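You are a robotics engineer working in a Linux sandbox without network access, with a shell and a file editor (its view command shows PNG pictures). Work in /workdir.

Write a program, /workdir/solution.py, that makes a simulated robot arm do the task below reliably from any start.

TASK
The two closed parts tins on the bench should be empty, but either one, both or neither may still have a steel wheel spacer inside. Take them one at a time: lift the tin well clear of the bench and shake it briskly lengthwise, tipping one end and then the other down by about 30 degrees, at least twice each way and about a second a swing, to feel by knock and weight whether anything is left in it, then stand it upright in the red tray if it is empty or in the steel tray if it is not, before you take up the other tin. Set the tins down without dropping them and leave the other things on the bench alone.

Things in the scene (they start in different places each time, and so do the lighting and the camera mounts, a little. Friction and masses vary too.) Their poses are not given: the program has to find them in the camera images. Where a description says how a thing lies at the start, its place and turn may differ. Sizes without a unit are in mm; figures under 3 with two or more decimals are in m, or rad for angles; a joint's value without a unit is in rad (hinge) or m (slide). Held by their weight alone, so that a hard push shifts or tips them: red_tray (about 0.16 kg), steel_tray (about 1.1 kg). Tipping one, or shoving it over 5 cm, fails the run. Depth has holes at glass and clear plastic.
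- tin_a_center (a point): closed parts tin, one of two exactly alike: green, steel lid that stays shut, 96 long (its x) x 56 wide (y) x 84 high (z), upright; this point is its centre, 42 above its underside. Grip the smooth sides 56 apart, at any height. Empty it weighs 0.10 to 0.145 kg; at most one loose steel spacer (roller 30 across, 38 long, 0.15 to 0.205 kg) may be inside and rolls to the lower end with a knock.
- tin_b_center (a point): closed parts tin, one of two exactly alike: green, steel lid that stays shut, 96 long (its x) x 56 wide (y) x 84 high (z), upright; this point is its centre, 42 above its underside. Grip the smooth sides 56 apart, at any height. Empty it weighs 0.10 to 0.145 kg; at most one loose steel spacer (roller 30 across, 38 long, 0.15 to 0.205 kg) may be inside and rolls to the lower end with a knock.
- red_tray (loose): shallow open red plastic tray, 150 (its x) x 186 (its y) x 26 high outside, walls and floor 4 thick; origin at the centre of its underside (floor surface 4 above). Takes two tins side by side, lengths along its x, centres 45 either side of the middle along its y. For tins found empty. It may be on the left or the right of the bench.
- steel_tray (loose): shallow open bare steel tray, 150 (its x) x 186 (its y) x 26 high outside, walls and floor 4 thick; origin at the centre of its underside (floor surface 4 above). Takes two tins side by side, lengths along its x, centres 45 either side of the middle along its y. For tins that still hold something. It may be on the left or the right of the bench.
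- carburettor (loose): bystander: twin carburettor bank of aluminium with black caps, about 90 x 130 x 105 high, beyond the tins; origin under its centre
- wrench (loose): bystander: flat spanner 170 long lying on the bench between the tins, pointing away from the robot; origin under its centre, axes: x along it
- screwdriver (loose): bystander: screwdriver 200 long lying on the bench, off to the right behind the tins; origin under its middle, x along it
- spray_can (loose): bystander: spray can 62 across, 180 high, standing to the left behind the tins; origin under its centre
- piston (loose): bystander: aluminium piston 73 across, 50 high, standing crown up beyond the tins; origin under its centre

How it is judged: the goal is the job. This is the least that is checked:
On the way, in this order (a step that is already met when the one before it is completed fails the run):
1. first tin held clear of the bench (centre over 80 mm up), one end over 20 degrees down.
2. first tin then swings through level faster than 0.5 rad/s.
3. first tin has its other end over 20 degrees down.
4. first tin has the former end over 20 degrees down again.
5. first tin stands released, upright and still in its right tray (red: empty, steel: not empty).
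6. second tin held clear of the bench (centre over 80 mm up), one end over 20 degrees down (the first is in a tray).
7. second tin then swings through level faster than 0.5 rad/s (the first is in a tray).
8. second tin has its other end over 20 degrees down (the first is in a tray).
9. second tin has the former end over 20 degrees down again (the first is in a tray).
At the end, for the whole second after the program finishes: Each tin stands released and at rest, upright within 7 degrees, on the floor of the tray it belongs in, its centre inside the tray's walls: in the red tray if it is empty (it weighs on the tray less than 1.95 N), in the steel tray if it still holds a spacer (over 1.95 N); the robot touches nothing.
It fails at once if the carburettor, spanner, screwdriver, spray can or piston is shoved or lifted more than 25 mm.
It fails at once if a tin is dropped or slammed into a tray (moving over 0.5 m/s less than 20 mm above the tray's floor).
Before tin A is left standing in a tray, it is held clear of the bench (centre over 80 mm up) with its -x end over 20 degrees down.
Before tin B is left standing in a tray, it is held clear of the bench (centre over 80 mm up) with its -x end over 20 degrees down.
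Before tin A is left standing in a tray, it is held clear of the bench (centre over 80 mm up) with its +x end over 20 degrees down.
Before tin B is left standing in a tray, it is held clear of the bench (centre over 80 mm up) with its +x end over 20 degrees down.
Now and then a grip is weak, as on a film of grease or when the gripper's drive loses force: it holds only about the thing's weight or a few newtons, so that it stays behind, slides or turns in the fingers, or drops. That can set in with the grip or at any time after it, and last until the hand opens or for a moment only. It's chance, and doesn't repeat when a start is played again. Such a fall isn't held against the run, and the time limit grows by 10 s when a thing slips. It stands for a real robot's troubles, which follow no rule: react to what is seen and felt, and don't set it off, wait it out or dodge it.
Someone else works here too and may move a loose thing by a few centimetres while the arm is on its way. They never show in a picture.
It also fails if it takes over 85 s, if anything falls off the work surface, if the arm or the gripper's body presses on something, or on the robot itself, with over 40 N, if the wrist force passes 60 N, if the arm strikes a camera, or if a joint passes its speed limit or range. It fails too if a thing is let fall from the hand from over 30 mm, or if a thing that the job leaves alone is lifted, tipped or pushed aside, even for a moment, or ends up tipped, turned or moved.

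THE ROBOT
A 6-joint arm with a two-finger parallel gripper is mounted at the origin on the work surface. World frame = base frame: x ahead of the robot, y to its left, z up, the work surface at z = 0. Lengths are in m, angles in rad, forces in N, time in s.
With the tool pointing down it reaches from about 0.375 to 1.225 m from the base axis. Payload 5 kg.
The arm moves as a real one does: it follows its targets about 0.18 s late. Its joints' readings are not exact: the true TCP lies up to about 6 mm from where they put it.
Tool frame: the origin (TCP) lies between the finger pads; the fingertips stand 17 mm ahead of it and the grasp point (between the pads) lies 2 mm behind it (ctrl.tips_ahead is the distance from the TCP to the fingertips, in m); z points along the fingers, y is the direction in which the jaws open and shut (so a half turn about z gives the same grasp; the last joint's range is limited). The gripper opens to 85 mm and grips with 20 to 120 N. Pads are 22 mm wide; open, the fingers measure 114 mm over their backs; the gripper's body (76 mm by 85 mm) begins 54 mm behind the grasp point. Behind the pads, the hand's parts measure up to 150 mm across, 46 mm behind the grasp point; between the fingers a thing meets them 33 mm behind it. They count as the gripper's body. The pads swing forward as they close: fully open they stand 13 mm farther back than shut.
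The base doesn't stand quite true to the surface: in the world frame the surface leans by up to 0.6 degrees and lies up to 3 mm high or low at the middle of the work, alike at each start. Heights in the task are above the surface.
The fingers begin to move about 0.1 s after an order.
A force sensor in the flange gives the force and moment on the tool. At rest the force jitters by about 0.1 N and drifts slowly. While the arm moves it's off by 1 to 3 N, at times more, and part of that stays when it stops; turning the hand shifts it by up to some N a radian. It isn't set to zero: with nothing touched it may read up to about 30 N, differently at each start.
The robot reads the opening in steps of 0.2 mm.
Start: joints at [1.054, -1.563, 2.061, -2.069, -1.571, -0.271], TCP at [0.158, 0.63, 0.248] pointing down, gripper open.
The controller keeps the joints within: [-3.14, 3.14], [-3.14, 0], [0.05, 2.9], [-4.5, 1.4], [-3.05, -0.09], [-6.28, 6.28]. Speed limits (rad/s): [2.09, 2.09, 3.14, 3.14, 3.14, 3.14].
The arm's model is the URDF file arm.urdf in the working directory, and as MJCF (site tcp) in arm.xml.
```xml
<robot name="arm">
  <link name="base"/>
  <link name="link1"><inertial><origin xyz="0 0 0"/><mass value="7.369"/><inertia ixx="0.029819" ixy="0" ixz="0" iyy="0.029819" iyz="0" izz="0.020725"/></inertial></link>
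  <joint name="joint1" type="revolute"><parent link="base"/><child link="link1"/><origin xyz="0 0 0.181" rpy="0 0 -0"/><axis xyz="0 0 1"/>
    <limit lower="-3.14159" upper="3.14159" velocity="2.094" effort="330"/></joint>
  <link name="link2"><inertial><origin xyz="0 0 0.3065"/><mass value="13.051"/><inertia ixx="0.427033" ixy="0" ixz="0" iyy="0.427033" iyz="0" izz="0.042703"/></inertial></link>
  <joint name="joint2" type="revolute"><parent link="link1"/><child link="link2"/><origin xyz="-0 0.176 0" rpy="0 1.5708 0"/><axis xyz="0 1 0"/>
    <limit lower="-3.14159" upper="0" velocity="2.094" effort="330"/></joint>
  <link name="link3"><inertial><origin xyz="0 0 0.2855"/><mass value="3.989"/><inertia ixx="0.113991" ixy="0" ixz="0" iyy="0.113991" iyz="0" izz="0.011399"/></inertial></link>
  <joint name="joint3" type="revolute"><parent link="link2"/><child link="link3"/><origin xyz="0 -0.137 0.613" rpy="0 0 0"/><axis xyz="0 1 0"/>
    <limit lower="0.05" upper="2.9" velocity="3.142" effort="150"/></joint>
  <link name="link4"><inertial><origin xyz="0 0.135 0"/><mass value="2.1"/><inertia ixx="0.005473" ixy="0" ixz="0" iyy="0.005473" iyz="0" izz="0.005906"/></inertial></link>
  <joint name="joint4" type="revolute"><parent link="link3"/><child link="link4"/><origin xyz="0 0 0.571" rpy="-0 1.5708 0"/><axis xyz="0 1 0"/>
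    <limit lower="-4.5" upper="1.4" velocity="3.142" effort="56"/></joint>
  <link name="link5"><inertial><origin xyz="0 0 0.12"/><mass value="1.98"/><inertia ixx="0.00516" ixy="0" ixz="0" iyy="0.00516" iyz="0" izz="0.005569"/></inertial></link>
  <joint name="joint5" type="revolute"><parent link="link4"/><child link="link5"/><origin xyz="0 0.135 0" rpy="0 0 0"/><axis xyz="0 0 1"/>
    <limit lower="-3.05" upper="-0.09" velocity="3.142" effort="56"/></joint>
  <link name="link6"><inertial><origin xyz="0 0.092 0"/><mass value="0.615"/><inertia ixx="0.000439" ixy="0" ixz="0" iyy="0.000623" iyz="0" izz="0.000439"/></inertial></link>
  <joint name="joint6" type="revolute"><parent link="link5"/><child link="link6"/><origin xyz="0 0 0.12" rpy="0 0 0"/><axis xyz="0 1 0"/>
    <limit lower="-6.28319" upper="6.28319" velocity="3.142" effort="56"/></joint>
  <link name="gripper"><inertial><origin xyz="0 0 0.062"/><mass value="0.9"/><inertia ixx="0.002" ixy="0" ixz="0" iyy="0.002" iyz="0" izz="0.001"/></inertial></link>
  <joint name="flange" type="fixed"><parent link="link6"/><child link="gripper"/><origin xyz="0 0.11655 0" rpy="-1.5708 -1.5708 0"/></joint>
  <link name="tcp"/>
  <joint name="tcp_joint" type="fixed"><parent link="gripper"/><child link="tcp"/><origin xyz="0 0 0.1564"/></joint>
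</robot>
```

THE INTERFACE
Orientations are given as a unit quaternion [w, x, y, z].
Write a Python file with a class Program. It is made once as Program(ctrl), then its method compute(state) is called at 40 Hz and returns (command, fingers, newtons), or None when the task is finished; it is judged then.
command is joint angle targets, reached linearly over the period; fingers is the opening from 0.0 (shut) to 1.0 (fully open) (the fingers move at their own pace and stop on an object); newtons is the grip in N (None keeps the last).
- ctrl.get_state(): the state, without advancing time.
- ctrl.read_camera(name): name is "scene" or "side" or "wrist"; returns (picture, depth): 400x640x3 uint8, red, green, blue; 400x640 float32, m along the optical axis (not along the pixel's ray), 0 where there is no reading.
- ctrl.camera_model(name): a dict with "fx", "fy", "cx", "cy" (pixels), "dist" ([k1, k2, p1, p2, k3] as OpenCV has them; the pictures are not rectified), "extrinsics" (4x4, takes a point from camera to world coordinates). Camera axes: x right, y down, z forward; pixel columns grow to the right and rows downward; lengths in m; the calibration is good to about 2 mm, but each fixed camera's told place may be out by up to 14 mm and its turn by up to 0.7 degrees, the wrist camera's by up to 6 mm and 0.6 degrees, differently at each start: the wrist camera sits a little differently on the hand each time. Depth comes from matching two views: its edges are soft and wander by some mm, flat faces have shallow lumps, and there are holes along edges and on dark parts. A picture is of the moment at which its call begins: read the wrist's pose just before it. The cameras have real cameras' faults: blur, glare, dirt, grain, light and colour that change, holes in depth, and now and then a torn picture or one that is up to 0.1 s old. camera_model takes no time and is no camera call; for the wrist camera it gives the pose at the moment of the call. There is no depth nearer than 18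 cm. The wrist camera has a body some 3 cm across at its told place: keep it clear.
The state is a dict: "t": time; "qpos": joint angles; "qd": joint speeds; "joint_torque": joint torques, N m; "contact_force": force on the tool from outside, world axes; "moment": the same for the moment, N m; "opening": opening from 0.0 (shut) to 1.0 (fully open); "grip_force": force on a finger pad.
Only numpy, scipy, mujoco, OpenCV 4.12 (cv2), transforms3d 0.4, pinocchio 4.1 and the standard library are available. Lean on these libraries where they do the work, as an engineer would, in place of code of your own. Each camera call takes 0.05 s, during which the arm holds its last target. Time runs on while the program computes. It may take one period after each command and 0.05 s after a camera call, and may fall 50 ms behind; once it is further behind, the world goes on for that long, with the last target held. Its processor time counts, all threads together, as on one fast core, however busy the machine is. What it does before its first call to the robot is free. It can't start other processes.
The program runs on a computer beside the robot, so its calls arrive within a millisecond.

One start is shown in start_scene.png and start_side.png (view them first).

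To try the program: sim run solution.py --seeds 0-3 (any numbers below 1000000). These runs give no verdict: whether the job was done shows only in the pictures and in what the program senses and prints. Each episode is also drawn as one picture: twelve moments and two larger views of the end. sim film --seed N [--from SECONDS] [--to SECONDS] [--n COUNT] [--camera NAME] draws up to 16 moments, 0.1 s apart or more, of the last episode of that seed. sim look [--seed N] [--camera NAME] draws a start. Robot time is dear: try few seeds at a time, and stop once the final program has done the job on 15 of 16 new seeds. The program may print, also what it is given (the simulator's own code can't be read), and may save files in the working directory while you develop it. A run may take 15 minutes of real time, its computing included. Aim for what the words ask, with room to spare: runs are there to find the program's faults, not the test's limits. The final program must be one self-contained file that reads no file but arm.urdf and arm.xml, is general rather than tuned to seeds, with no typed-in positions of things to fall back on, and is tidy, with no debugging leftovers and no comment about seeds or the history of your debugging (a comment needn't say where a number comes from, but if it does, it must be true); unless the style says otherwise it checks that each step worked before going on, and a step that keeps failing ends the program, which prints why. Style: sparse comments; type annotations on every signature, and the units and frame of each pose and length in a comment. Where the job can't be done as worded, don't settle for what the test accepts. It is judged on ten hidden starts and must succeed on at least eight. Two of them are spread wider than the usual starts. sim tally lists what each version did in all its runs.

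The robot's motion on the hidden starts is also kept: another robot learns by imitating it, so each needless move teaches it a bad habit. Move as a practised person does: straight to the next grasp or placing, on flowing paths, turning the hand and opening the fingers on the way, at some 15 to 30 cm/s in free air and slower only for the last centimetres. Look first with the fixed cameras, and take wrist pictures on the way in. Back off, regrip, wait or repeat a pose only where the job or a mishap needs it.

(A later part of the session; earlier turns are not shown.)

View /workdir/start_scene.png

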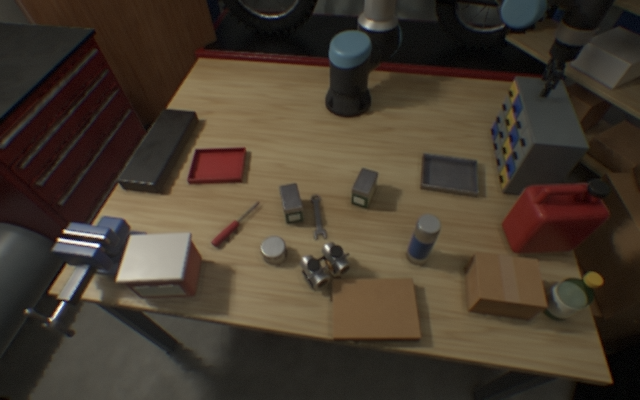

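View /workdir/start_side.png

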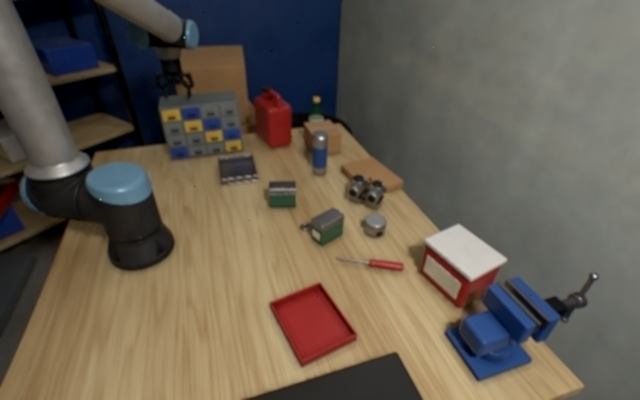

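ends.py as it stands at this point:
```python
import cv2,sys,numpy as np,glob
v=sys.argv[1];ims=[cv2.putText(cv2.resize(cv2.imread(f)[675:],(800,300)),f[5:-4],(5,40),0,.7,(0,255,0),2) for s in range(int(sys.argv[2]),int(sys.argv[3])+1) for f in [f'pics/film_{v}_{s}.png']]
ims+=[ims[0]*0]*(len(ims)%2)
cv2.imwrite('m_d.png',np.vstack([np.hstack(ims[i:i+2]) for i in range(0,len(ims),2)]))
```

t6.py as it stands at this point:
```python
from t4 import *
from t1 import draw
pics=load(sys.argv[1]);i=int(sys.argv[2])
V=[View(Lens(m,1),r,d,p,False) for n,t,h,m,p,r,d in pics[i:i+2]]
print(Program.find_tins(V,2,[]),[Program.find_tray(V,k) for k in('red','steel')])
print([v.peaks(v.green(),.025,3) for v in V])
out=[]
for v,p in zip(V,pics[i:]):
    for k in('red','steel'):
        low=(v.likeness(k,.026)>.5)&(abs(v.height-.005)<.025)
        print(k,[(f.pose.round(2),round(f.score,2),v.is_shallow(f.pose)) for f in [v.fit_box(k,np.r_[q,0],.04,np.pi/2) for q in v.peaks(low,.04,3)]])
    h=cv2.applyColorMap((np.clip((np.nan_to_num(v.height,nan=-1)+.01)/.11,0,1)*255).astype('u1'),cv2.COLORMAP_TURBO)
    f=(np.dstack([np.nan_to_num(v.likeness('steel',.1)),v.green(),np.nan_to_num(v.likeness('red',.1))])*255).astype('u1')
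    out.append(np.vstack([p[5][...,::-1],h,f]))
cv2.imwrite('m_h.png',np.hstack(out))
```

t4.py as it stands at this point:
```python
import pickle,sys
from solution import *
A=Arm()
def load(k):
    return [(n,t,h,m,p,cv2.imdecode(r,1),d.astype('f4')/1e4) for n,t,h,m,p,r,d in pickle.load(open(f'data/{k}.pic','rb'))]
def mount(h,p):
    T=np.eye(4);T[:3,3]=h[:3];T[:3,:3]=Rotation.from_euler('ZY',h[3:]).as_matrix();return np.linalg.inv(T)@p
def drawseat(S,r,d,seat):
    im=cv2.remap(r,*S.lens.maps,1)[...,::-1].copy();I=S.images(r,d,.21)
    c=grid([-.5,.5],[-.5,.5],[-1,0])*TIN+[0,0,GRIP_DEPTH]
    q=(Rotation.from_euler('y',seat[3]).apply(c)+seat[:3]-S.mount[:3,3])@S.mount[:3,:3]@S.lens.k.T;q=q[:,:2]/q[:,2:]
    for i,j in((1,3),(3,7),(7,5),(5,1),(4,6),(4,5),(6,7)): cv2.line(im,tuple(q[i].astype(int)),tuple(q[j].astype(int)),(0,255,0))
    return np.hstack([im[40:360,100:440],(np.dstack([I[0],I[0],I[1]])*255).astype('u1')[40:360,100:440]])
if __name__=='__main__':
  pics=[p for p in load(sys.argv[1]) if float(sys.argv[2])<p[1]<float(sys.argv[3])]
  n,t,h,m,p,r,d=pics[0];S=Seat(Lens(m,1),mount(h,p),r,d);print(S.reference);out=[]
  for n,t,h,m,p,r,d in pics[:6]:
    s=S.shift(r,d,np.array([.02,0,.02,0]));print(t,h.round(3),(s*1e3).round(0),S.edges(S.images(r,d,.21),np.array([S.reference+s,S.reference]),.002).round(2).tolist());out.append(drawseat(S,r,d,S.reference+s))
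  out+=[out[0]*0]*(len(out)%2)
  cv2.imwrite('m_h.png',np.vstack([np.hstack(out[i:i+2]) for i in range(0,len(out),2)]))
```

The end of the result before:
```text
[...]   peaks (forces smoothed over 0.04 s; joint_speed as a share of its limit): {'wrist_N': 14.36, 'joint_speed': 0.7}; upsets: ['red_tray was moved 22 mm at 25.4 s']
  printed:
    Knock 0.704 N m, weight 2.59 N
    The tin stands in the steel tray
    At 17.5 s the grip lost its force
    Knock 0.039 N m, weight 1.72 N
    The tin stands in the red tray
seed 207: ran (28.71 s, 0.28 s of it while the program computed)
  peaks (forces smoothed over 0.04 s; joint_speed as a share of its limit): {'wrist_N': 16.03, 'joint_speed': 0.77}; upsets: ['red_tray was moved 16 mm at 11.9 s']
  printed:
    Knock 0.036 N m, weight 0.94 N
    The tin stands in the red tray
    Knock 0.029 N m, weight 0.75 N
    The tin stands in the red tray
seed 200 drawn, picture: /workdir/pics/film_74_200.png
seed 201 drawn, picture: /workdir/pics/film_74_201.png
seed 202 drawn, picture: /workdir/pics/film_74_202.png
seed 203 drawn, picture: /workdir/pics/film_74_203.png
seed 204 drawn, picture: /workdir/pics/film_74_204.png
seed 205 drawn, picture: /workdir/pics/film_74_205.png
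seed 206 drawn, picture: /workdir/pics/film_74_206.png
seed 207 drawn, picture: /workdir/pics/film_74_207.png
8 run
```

```bash
cd /workdir; python3 ends.py 74 200 207; cp m_d.png m_h.png; sim run solution.py --seeds 208-215; python3 ends.py 82 208 215
```

View /workdir/m_h.png

View /workdir/m_d.png

```text
seed 208: ran (27.12 s, 0.23 s of it while the program computed)
  peaks (forces smoothed over 0.04 s; joint_speed as a share of its limit): {'wrist_N': 17.33, 'joint_speed': 0.73}
  printed:
    Knock 0.038 N m, weight 0.53 N
    The tin stands in the red tray
    Knock 3.500 N m, weight 2.66 N
    The tin stands in the steel tray
seed 209: ran (29.1 s, 0.7 s of it while the program computed)
  peaks (forces smoothed over 0.04 s; joint_speed as a share of its limit): {'wrist_N': 16.39, 'joint_speed': 0.73}
  printed:
    Knock 0.038 N m, weight 1.16 N
    The tin stands in the red tray
    Knock 0.728 N m, weight 2.33 N
    The tin stands in the steel tray
seed 210: ran (30.0 s, 0.23 s of it while the program computed)
  peaks (forces smoothed over 0.04 s; joint_speed as a share of its limit): {'wrist_N': 14.79, 'joint_speed': 0.64}; upsets: ['red_tray was moved 23 mm at 12.0 s']
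  printed:
    Knock 0.029 N m, weight 1.14 N
    The tin stands in the red tray
    Knock 1.536 N m, weight 2.72 N
    The tin stands in the steel tray
seed 211: ran (34.28 s, 0.23 s of it while the program computed)
  peaks (forces smoothed over 0.04 s; joint_speed as a share of its limit): {'wrist_N': 12.91, 'joint_speed': 0.77}
  printed:
    At 5.0 s the grip lost its force
    At 8.3 s the grip lost its force
    Knock 0.766 N m, weight 2.39 N
    The tin stands in the steel tray
    Knock 2.743 N m, weight 2.55 N
    The tin stands in the steel tray
seed 212: ran (27.81 s, 0.21 s of it while the program computed)
  peaks (forces smoothed over 0.04 s; joint_speed as a share of its limit): {'wrist_N': 12.3, 'joint_speed': 0.76}
  printed:
    Knock 0.035 N m, weight 0.78 N
    The tin stands in the red tray
    Knock 1.142 N m, weight 2.50 N
    The tin stands in the steel tray
seed 213: ran (27.39 s, 0.22 s of it while the program computed)
  peaks (forces smoothed over 0.04 s; joint_speed as a share of its limit): {'wrist_N': 15.99, 'joint_speed': 0.73}
  printed:
    Knock 0.584 N m, weight 2.80 N
    The tin stands in the steel tray
    Knock 0.026 N m, weight 0.98 N
    The tin stands in the red tray
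seed 214: ran (53.06 s, 0.28 s of it while the program computed)
  peaks (forces smoothed over 0.04 s; joint_speed as a share of its limit): {'wrist_N': 13.3, 'joint_speed': 0.49}
  printed:
    At 6.8 s the tin moved in the fingers
    At 15.3 s the tin moved in the fingers
    At 21.4 s the tin moved in the fingers
    At 29.9 s the tin moved in the fingers
    At 38.3 s the tin moved in the fingers
    At 46.8 s the tin moved in the fingers
    Stopped: six tries at one tin went wrong
seed 215: ran (28.29 s, 0.29 s of it while the program computed)
  peaks (forces smoothed over 0.04 s; joint_speed as a share of its limit): {'wrist_N': 13.65, 'joint_speed': 0.76}; upsets: ['red_tray was moved 25 mm at 4.1 s']
  printed:
    Knock 0.034 N m, weight 1.15 N
    The tin stands in the red tray
    Knock 0.257 N m, weight 2.40 N
    The tin stands in the steel tray
seed 208 drawn, picture: /workdir/pics/film_82_208.png
seed 209 drawn, picture: /workdir/pics/film_82_209.png
seed 210 drawn, picture: /workdir/pics/film_82_210.png
seed 211 drawn, picture: /workdir/pics/film_82_211.png
seed 212 drawn, picture: /workdir/pics/film_82_212.png
seed 213 drawn, picture: /workdir/pics/film_82_213.png
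seed 214 drawn, picture: /workdir/pics/film_82_214.png
seed 215 drawn, picture: /workdir/pics/film_82_215.png
8 run
```

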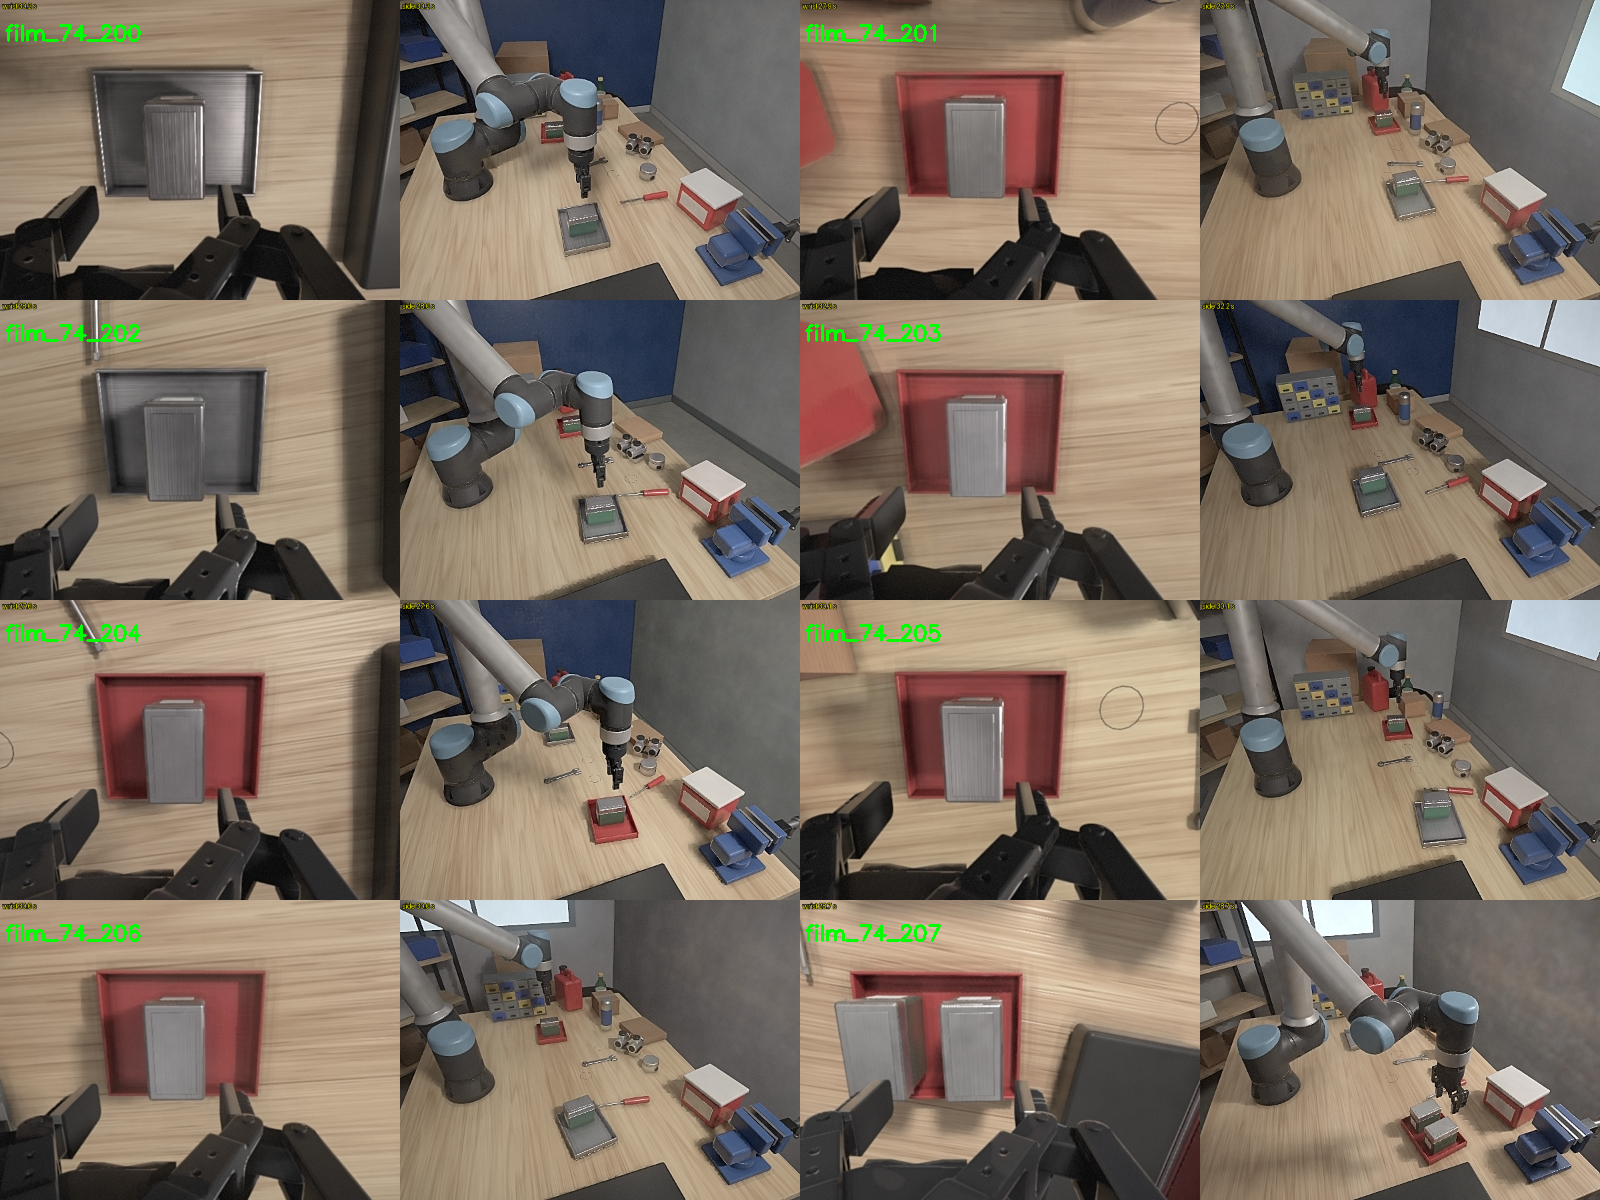

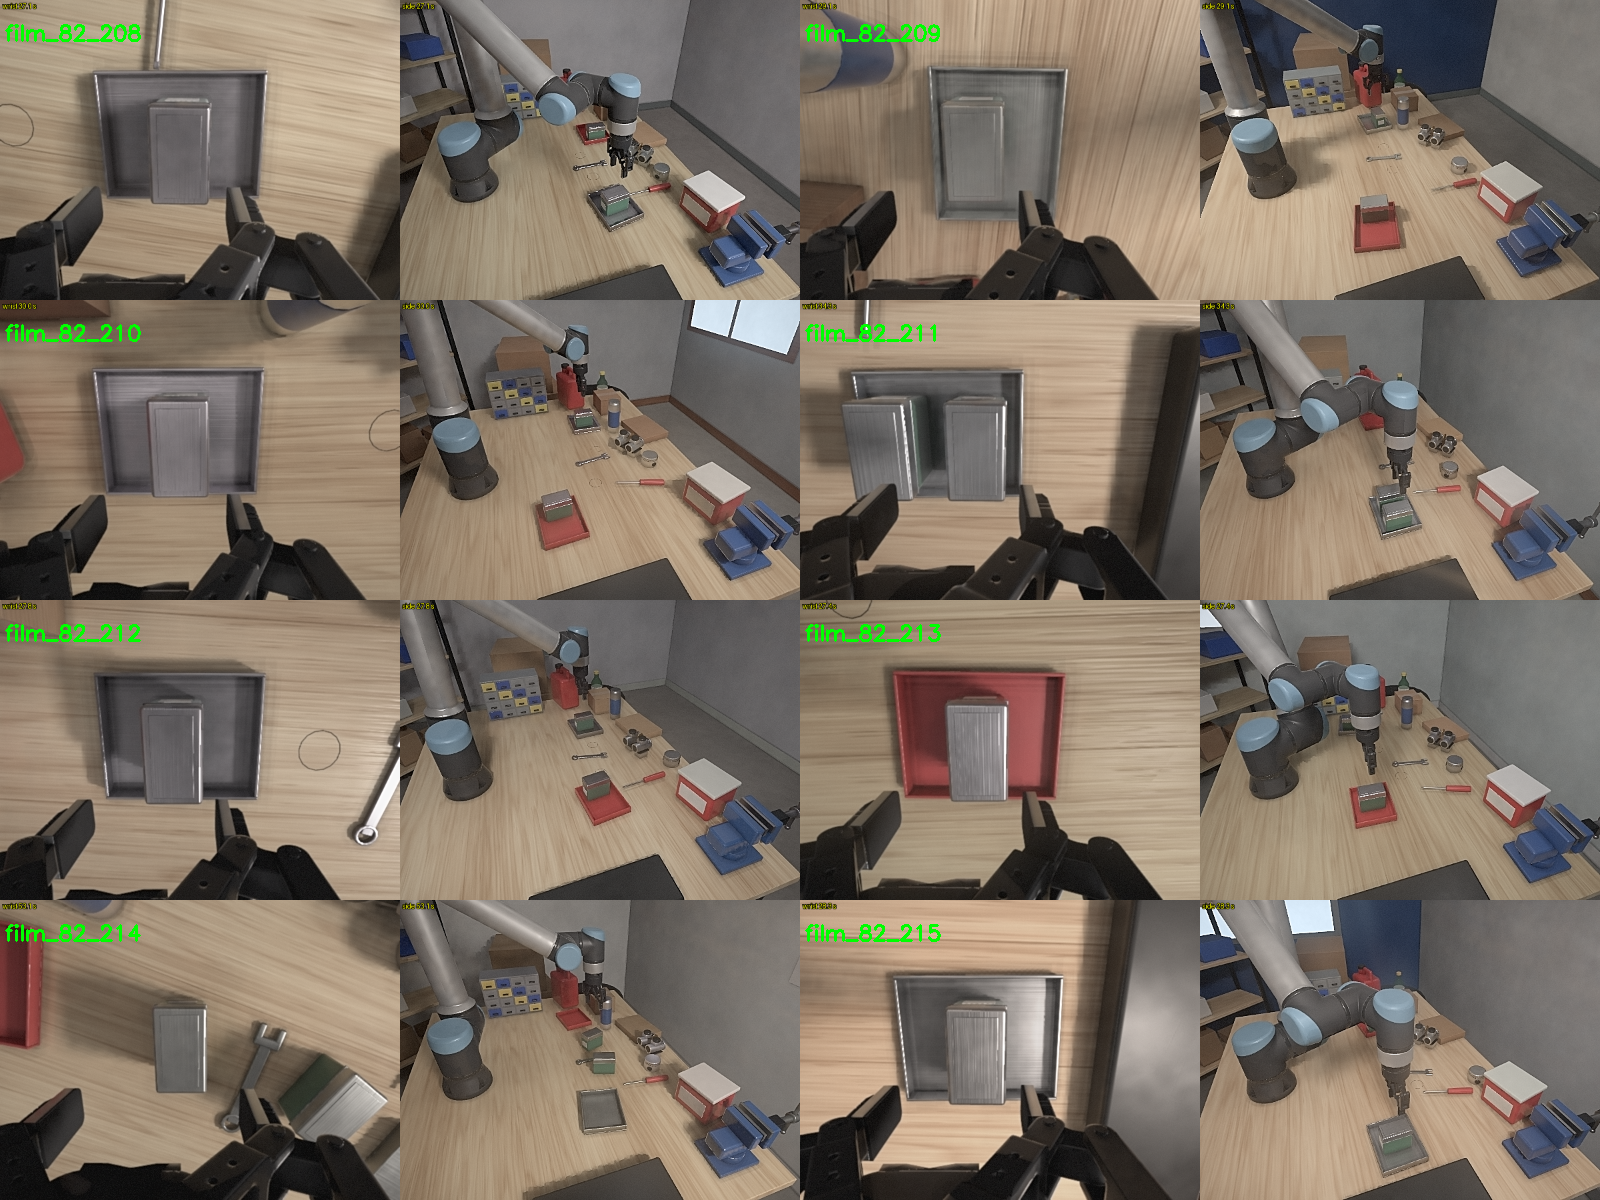

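```bash
cd /workdir; sim run dev.py --seeds 209,214 | tee o.txt | grep -v Knock; K=($(grep -o 'r1[0-9]*' o.txt)); grep steel data/${K[0]}.txt; python3 t6.py 2>/dev/null; python3 t4.py ${K[1]} 4.9 10; echo ${K[@]}
```

View /workdir/m_h.png

```text
seed 209: ran (29.03 s, 0.66 s of it while the program computed)
  peaks (forces smoothed over 0.04 s; joint_speed as a share of its limit): {'wrist_N': 15.52, 'joint_speed': 0.74}
  printed:
    The tin stands in the red tray
    The tin stands in the steel tray
    data/r1799216155712224537
seed 214: ran (38.86 s, 0.33 s of it while the program computed)
  peaks (forces smoothed over 0.04 s; joint_speed as a share of its limit): {'wrist_N': 13.3, 'joint_speed': 0.49}
  printed:
    At 6.8 s the tin moved in the fingers
    At 15.3 s the tin moved in the fingers
    At 21.4 s the tin moved in the fingers
    At 25.3 s the grip lost its force
    At 28.1 s the tin moved in the fingers
    At 34.1 s the tin moved in the fingers
    Stopped: six tries at one tin went wrong
    data/r1799216155697294358
seed 209 drawn, picture: /workdir/pics/film_84_209.png
seed 214 drawn, picture: /workdir/pics/film_84_214.png
2 run
24.41 steel hand [ 0.531  0.245  0.171 -1.035  0.   ] pose [ 0.5392  0.3641 -1.5109] base -0.0036 False shift [0. 0. 0. 0.]
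24.66 steel hand [ 0.536  0.305  0.171 -1.276  0.   ] pose [ 0.544   0.3312 -1.478 ] base -0.0039 False shift [0. 0. 0. 0.]
24.91 steel hand [ 0.539  0.349  0.161 -1.453  0.   ] pose [ 0.544   0.3309 -1.4839] base -0.0035 True shift [0. 0. 0. 0.]
25.16 steel hand [ 0.541  0.347  0.135 -1.489 -0.   ] pose [ 0.5443  0.3304 -1.4897] base -0.0034 True shift [0. 0. 0. 0.]
[-0.005  -0.002  -0.0016  0.    ]
5.2583 [ 0.573  0.111  0.054  0.33  -0.001] [   5.    0.   -3. -104.] [[0.8999999761581421, 0.9399999976158142, 0.5299999713897705, 0.0], [0.6800000071525574, 0.9300000071525574, 0.5299999713897705, 0.0]]
6.0583 [0.573 0.111 0.122 0.33  0.   ] [ 1.  0. -0. 20.] [[0.8700000047683716, 0.5299999713897705, 0.49000000953674316, 0.9900000095367432], [0.6800000071525574, 0.6700000166893005, 0.49000000953674316, 1.0]]
6.7083 [0.573 0.111 0.154 0.329 0.446] [ -3.   0. -16. -20.] [[0.8899999856948853, 0.47999998927116394, 0.27000001072883606, 0.9900000095367432], [0.8600000143051147, -0.36000001430511475, 0.41999998688697815, 1.0]]
6.7583 [0.573 0.111 0.154 0.329 0.446] [ -3.   0. -17. -28.] [[0.8299999833106995, 0.5299999713897705, 0.20999999344348907, 1.0], [0.8299999833106995, -0.3400000035762787, 0.3400000035762787, 1.0]]
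7.5583 [0.576 0.112 0.116 0.322 0.078] [ 1.  0. -1. 16.] [[0.9300000071525574, 0.4000000059604645, 0.46000000834465027, 1.0], [0.7099999785423279, 0.5, 0.4699999988079071, 1.0]]
r1799216155712224537 r1799216155697294358
```

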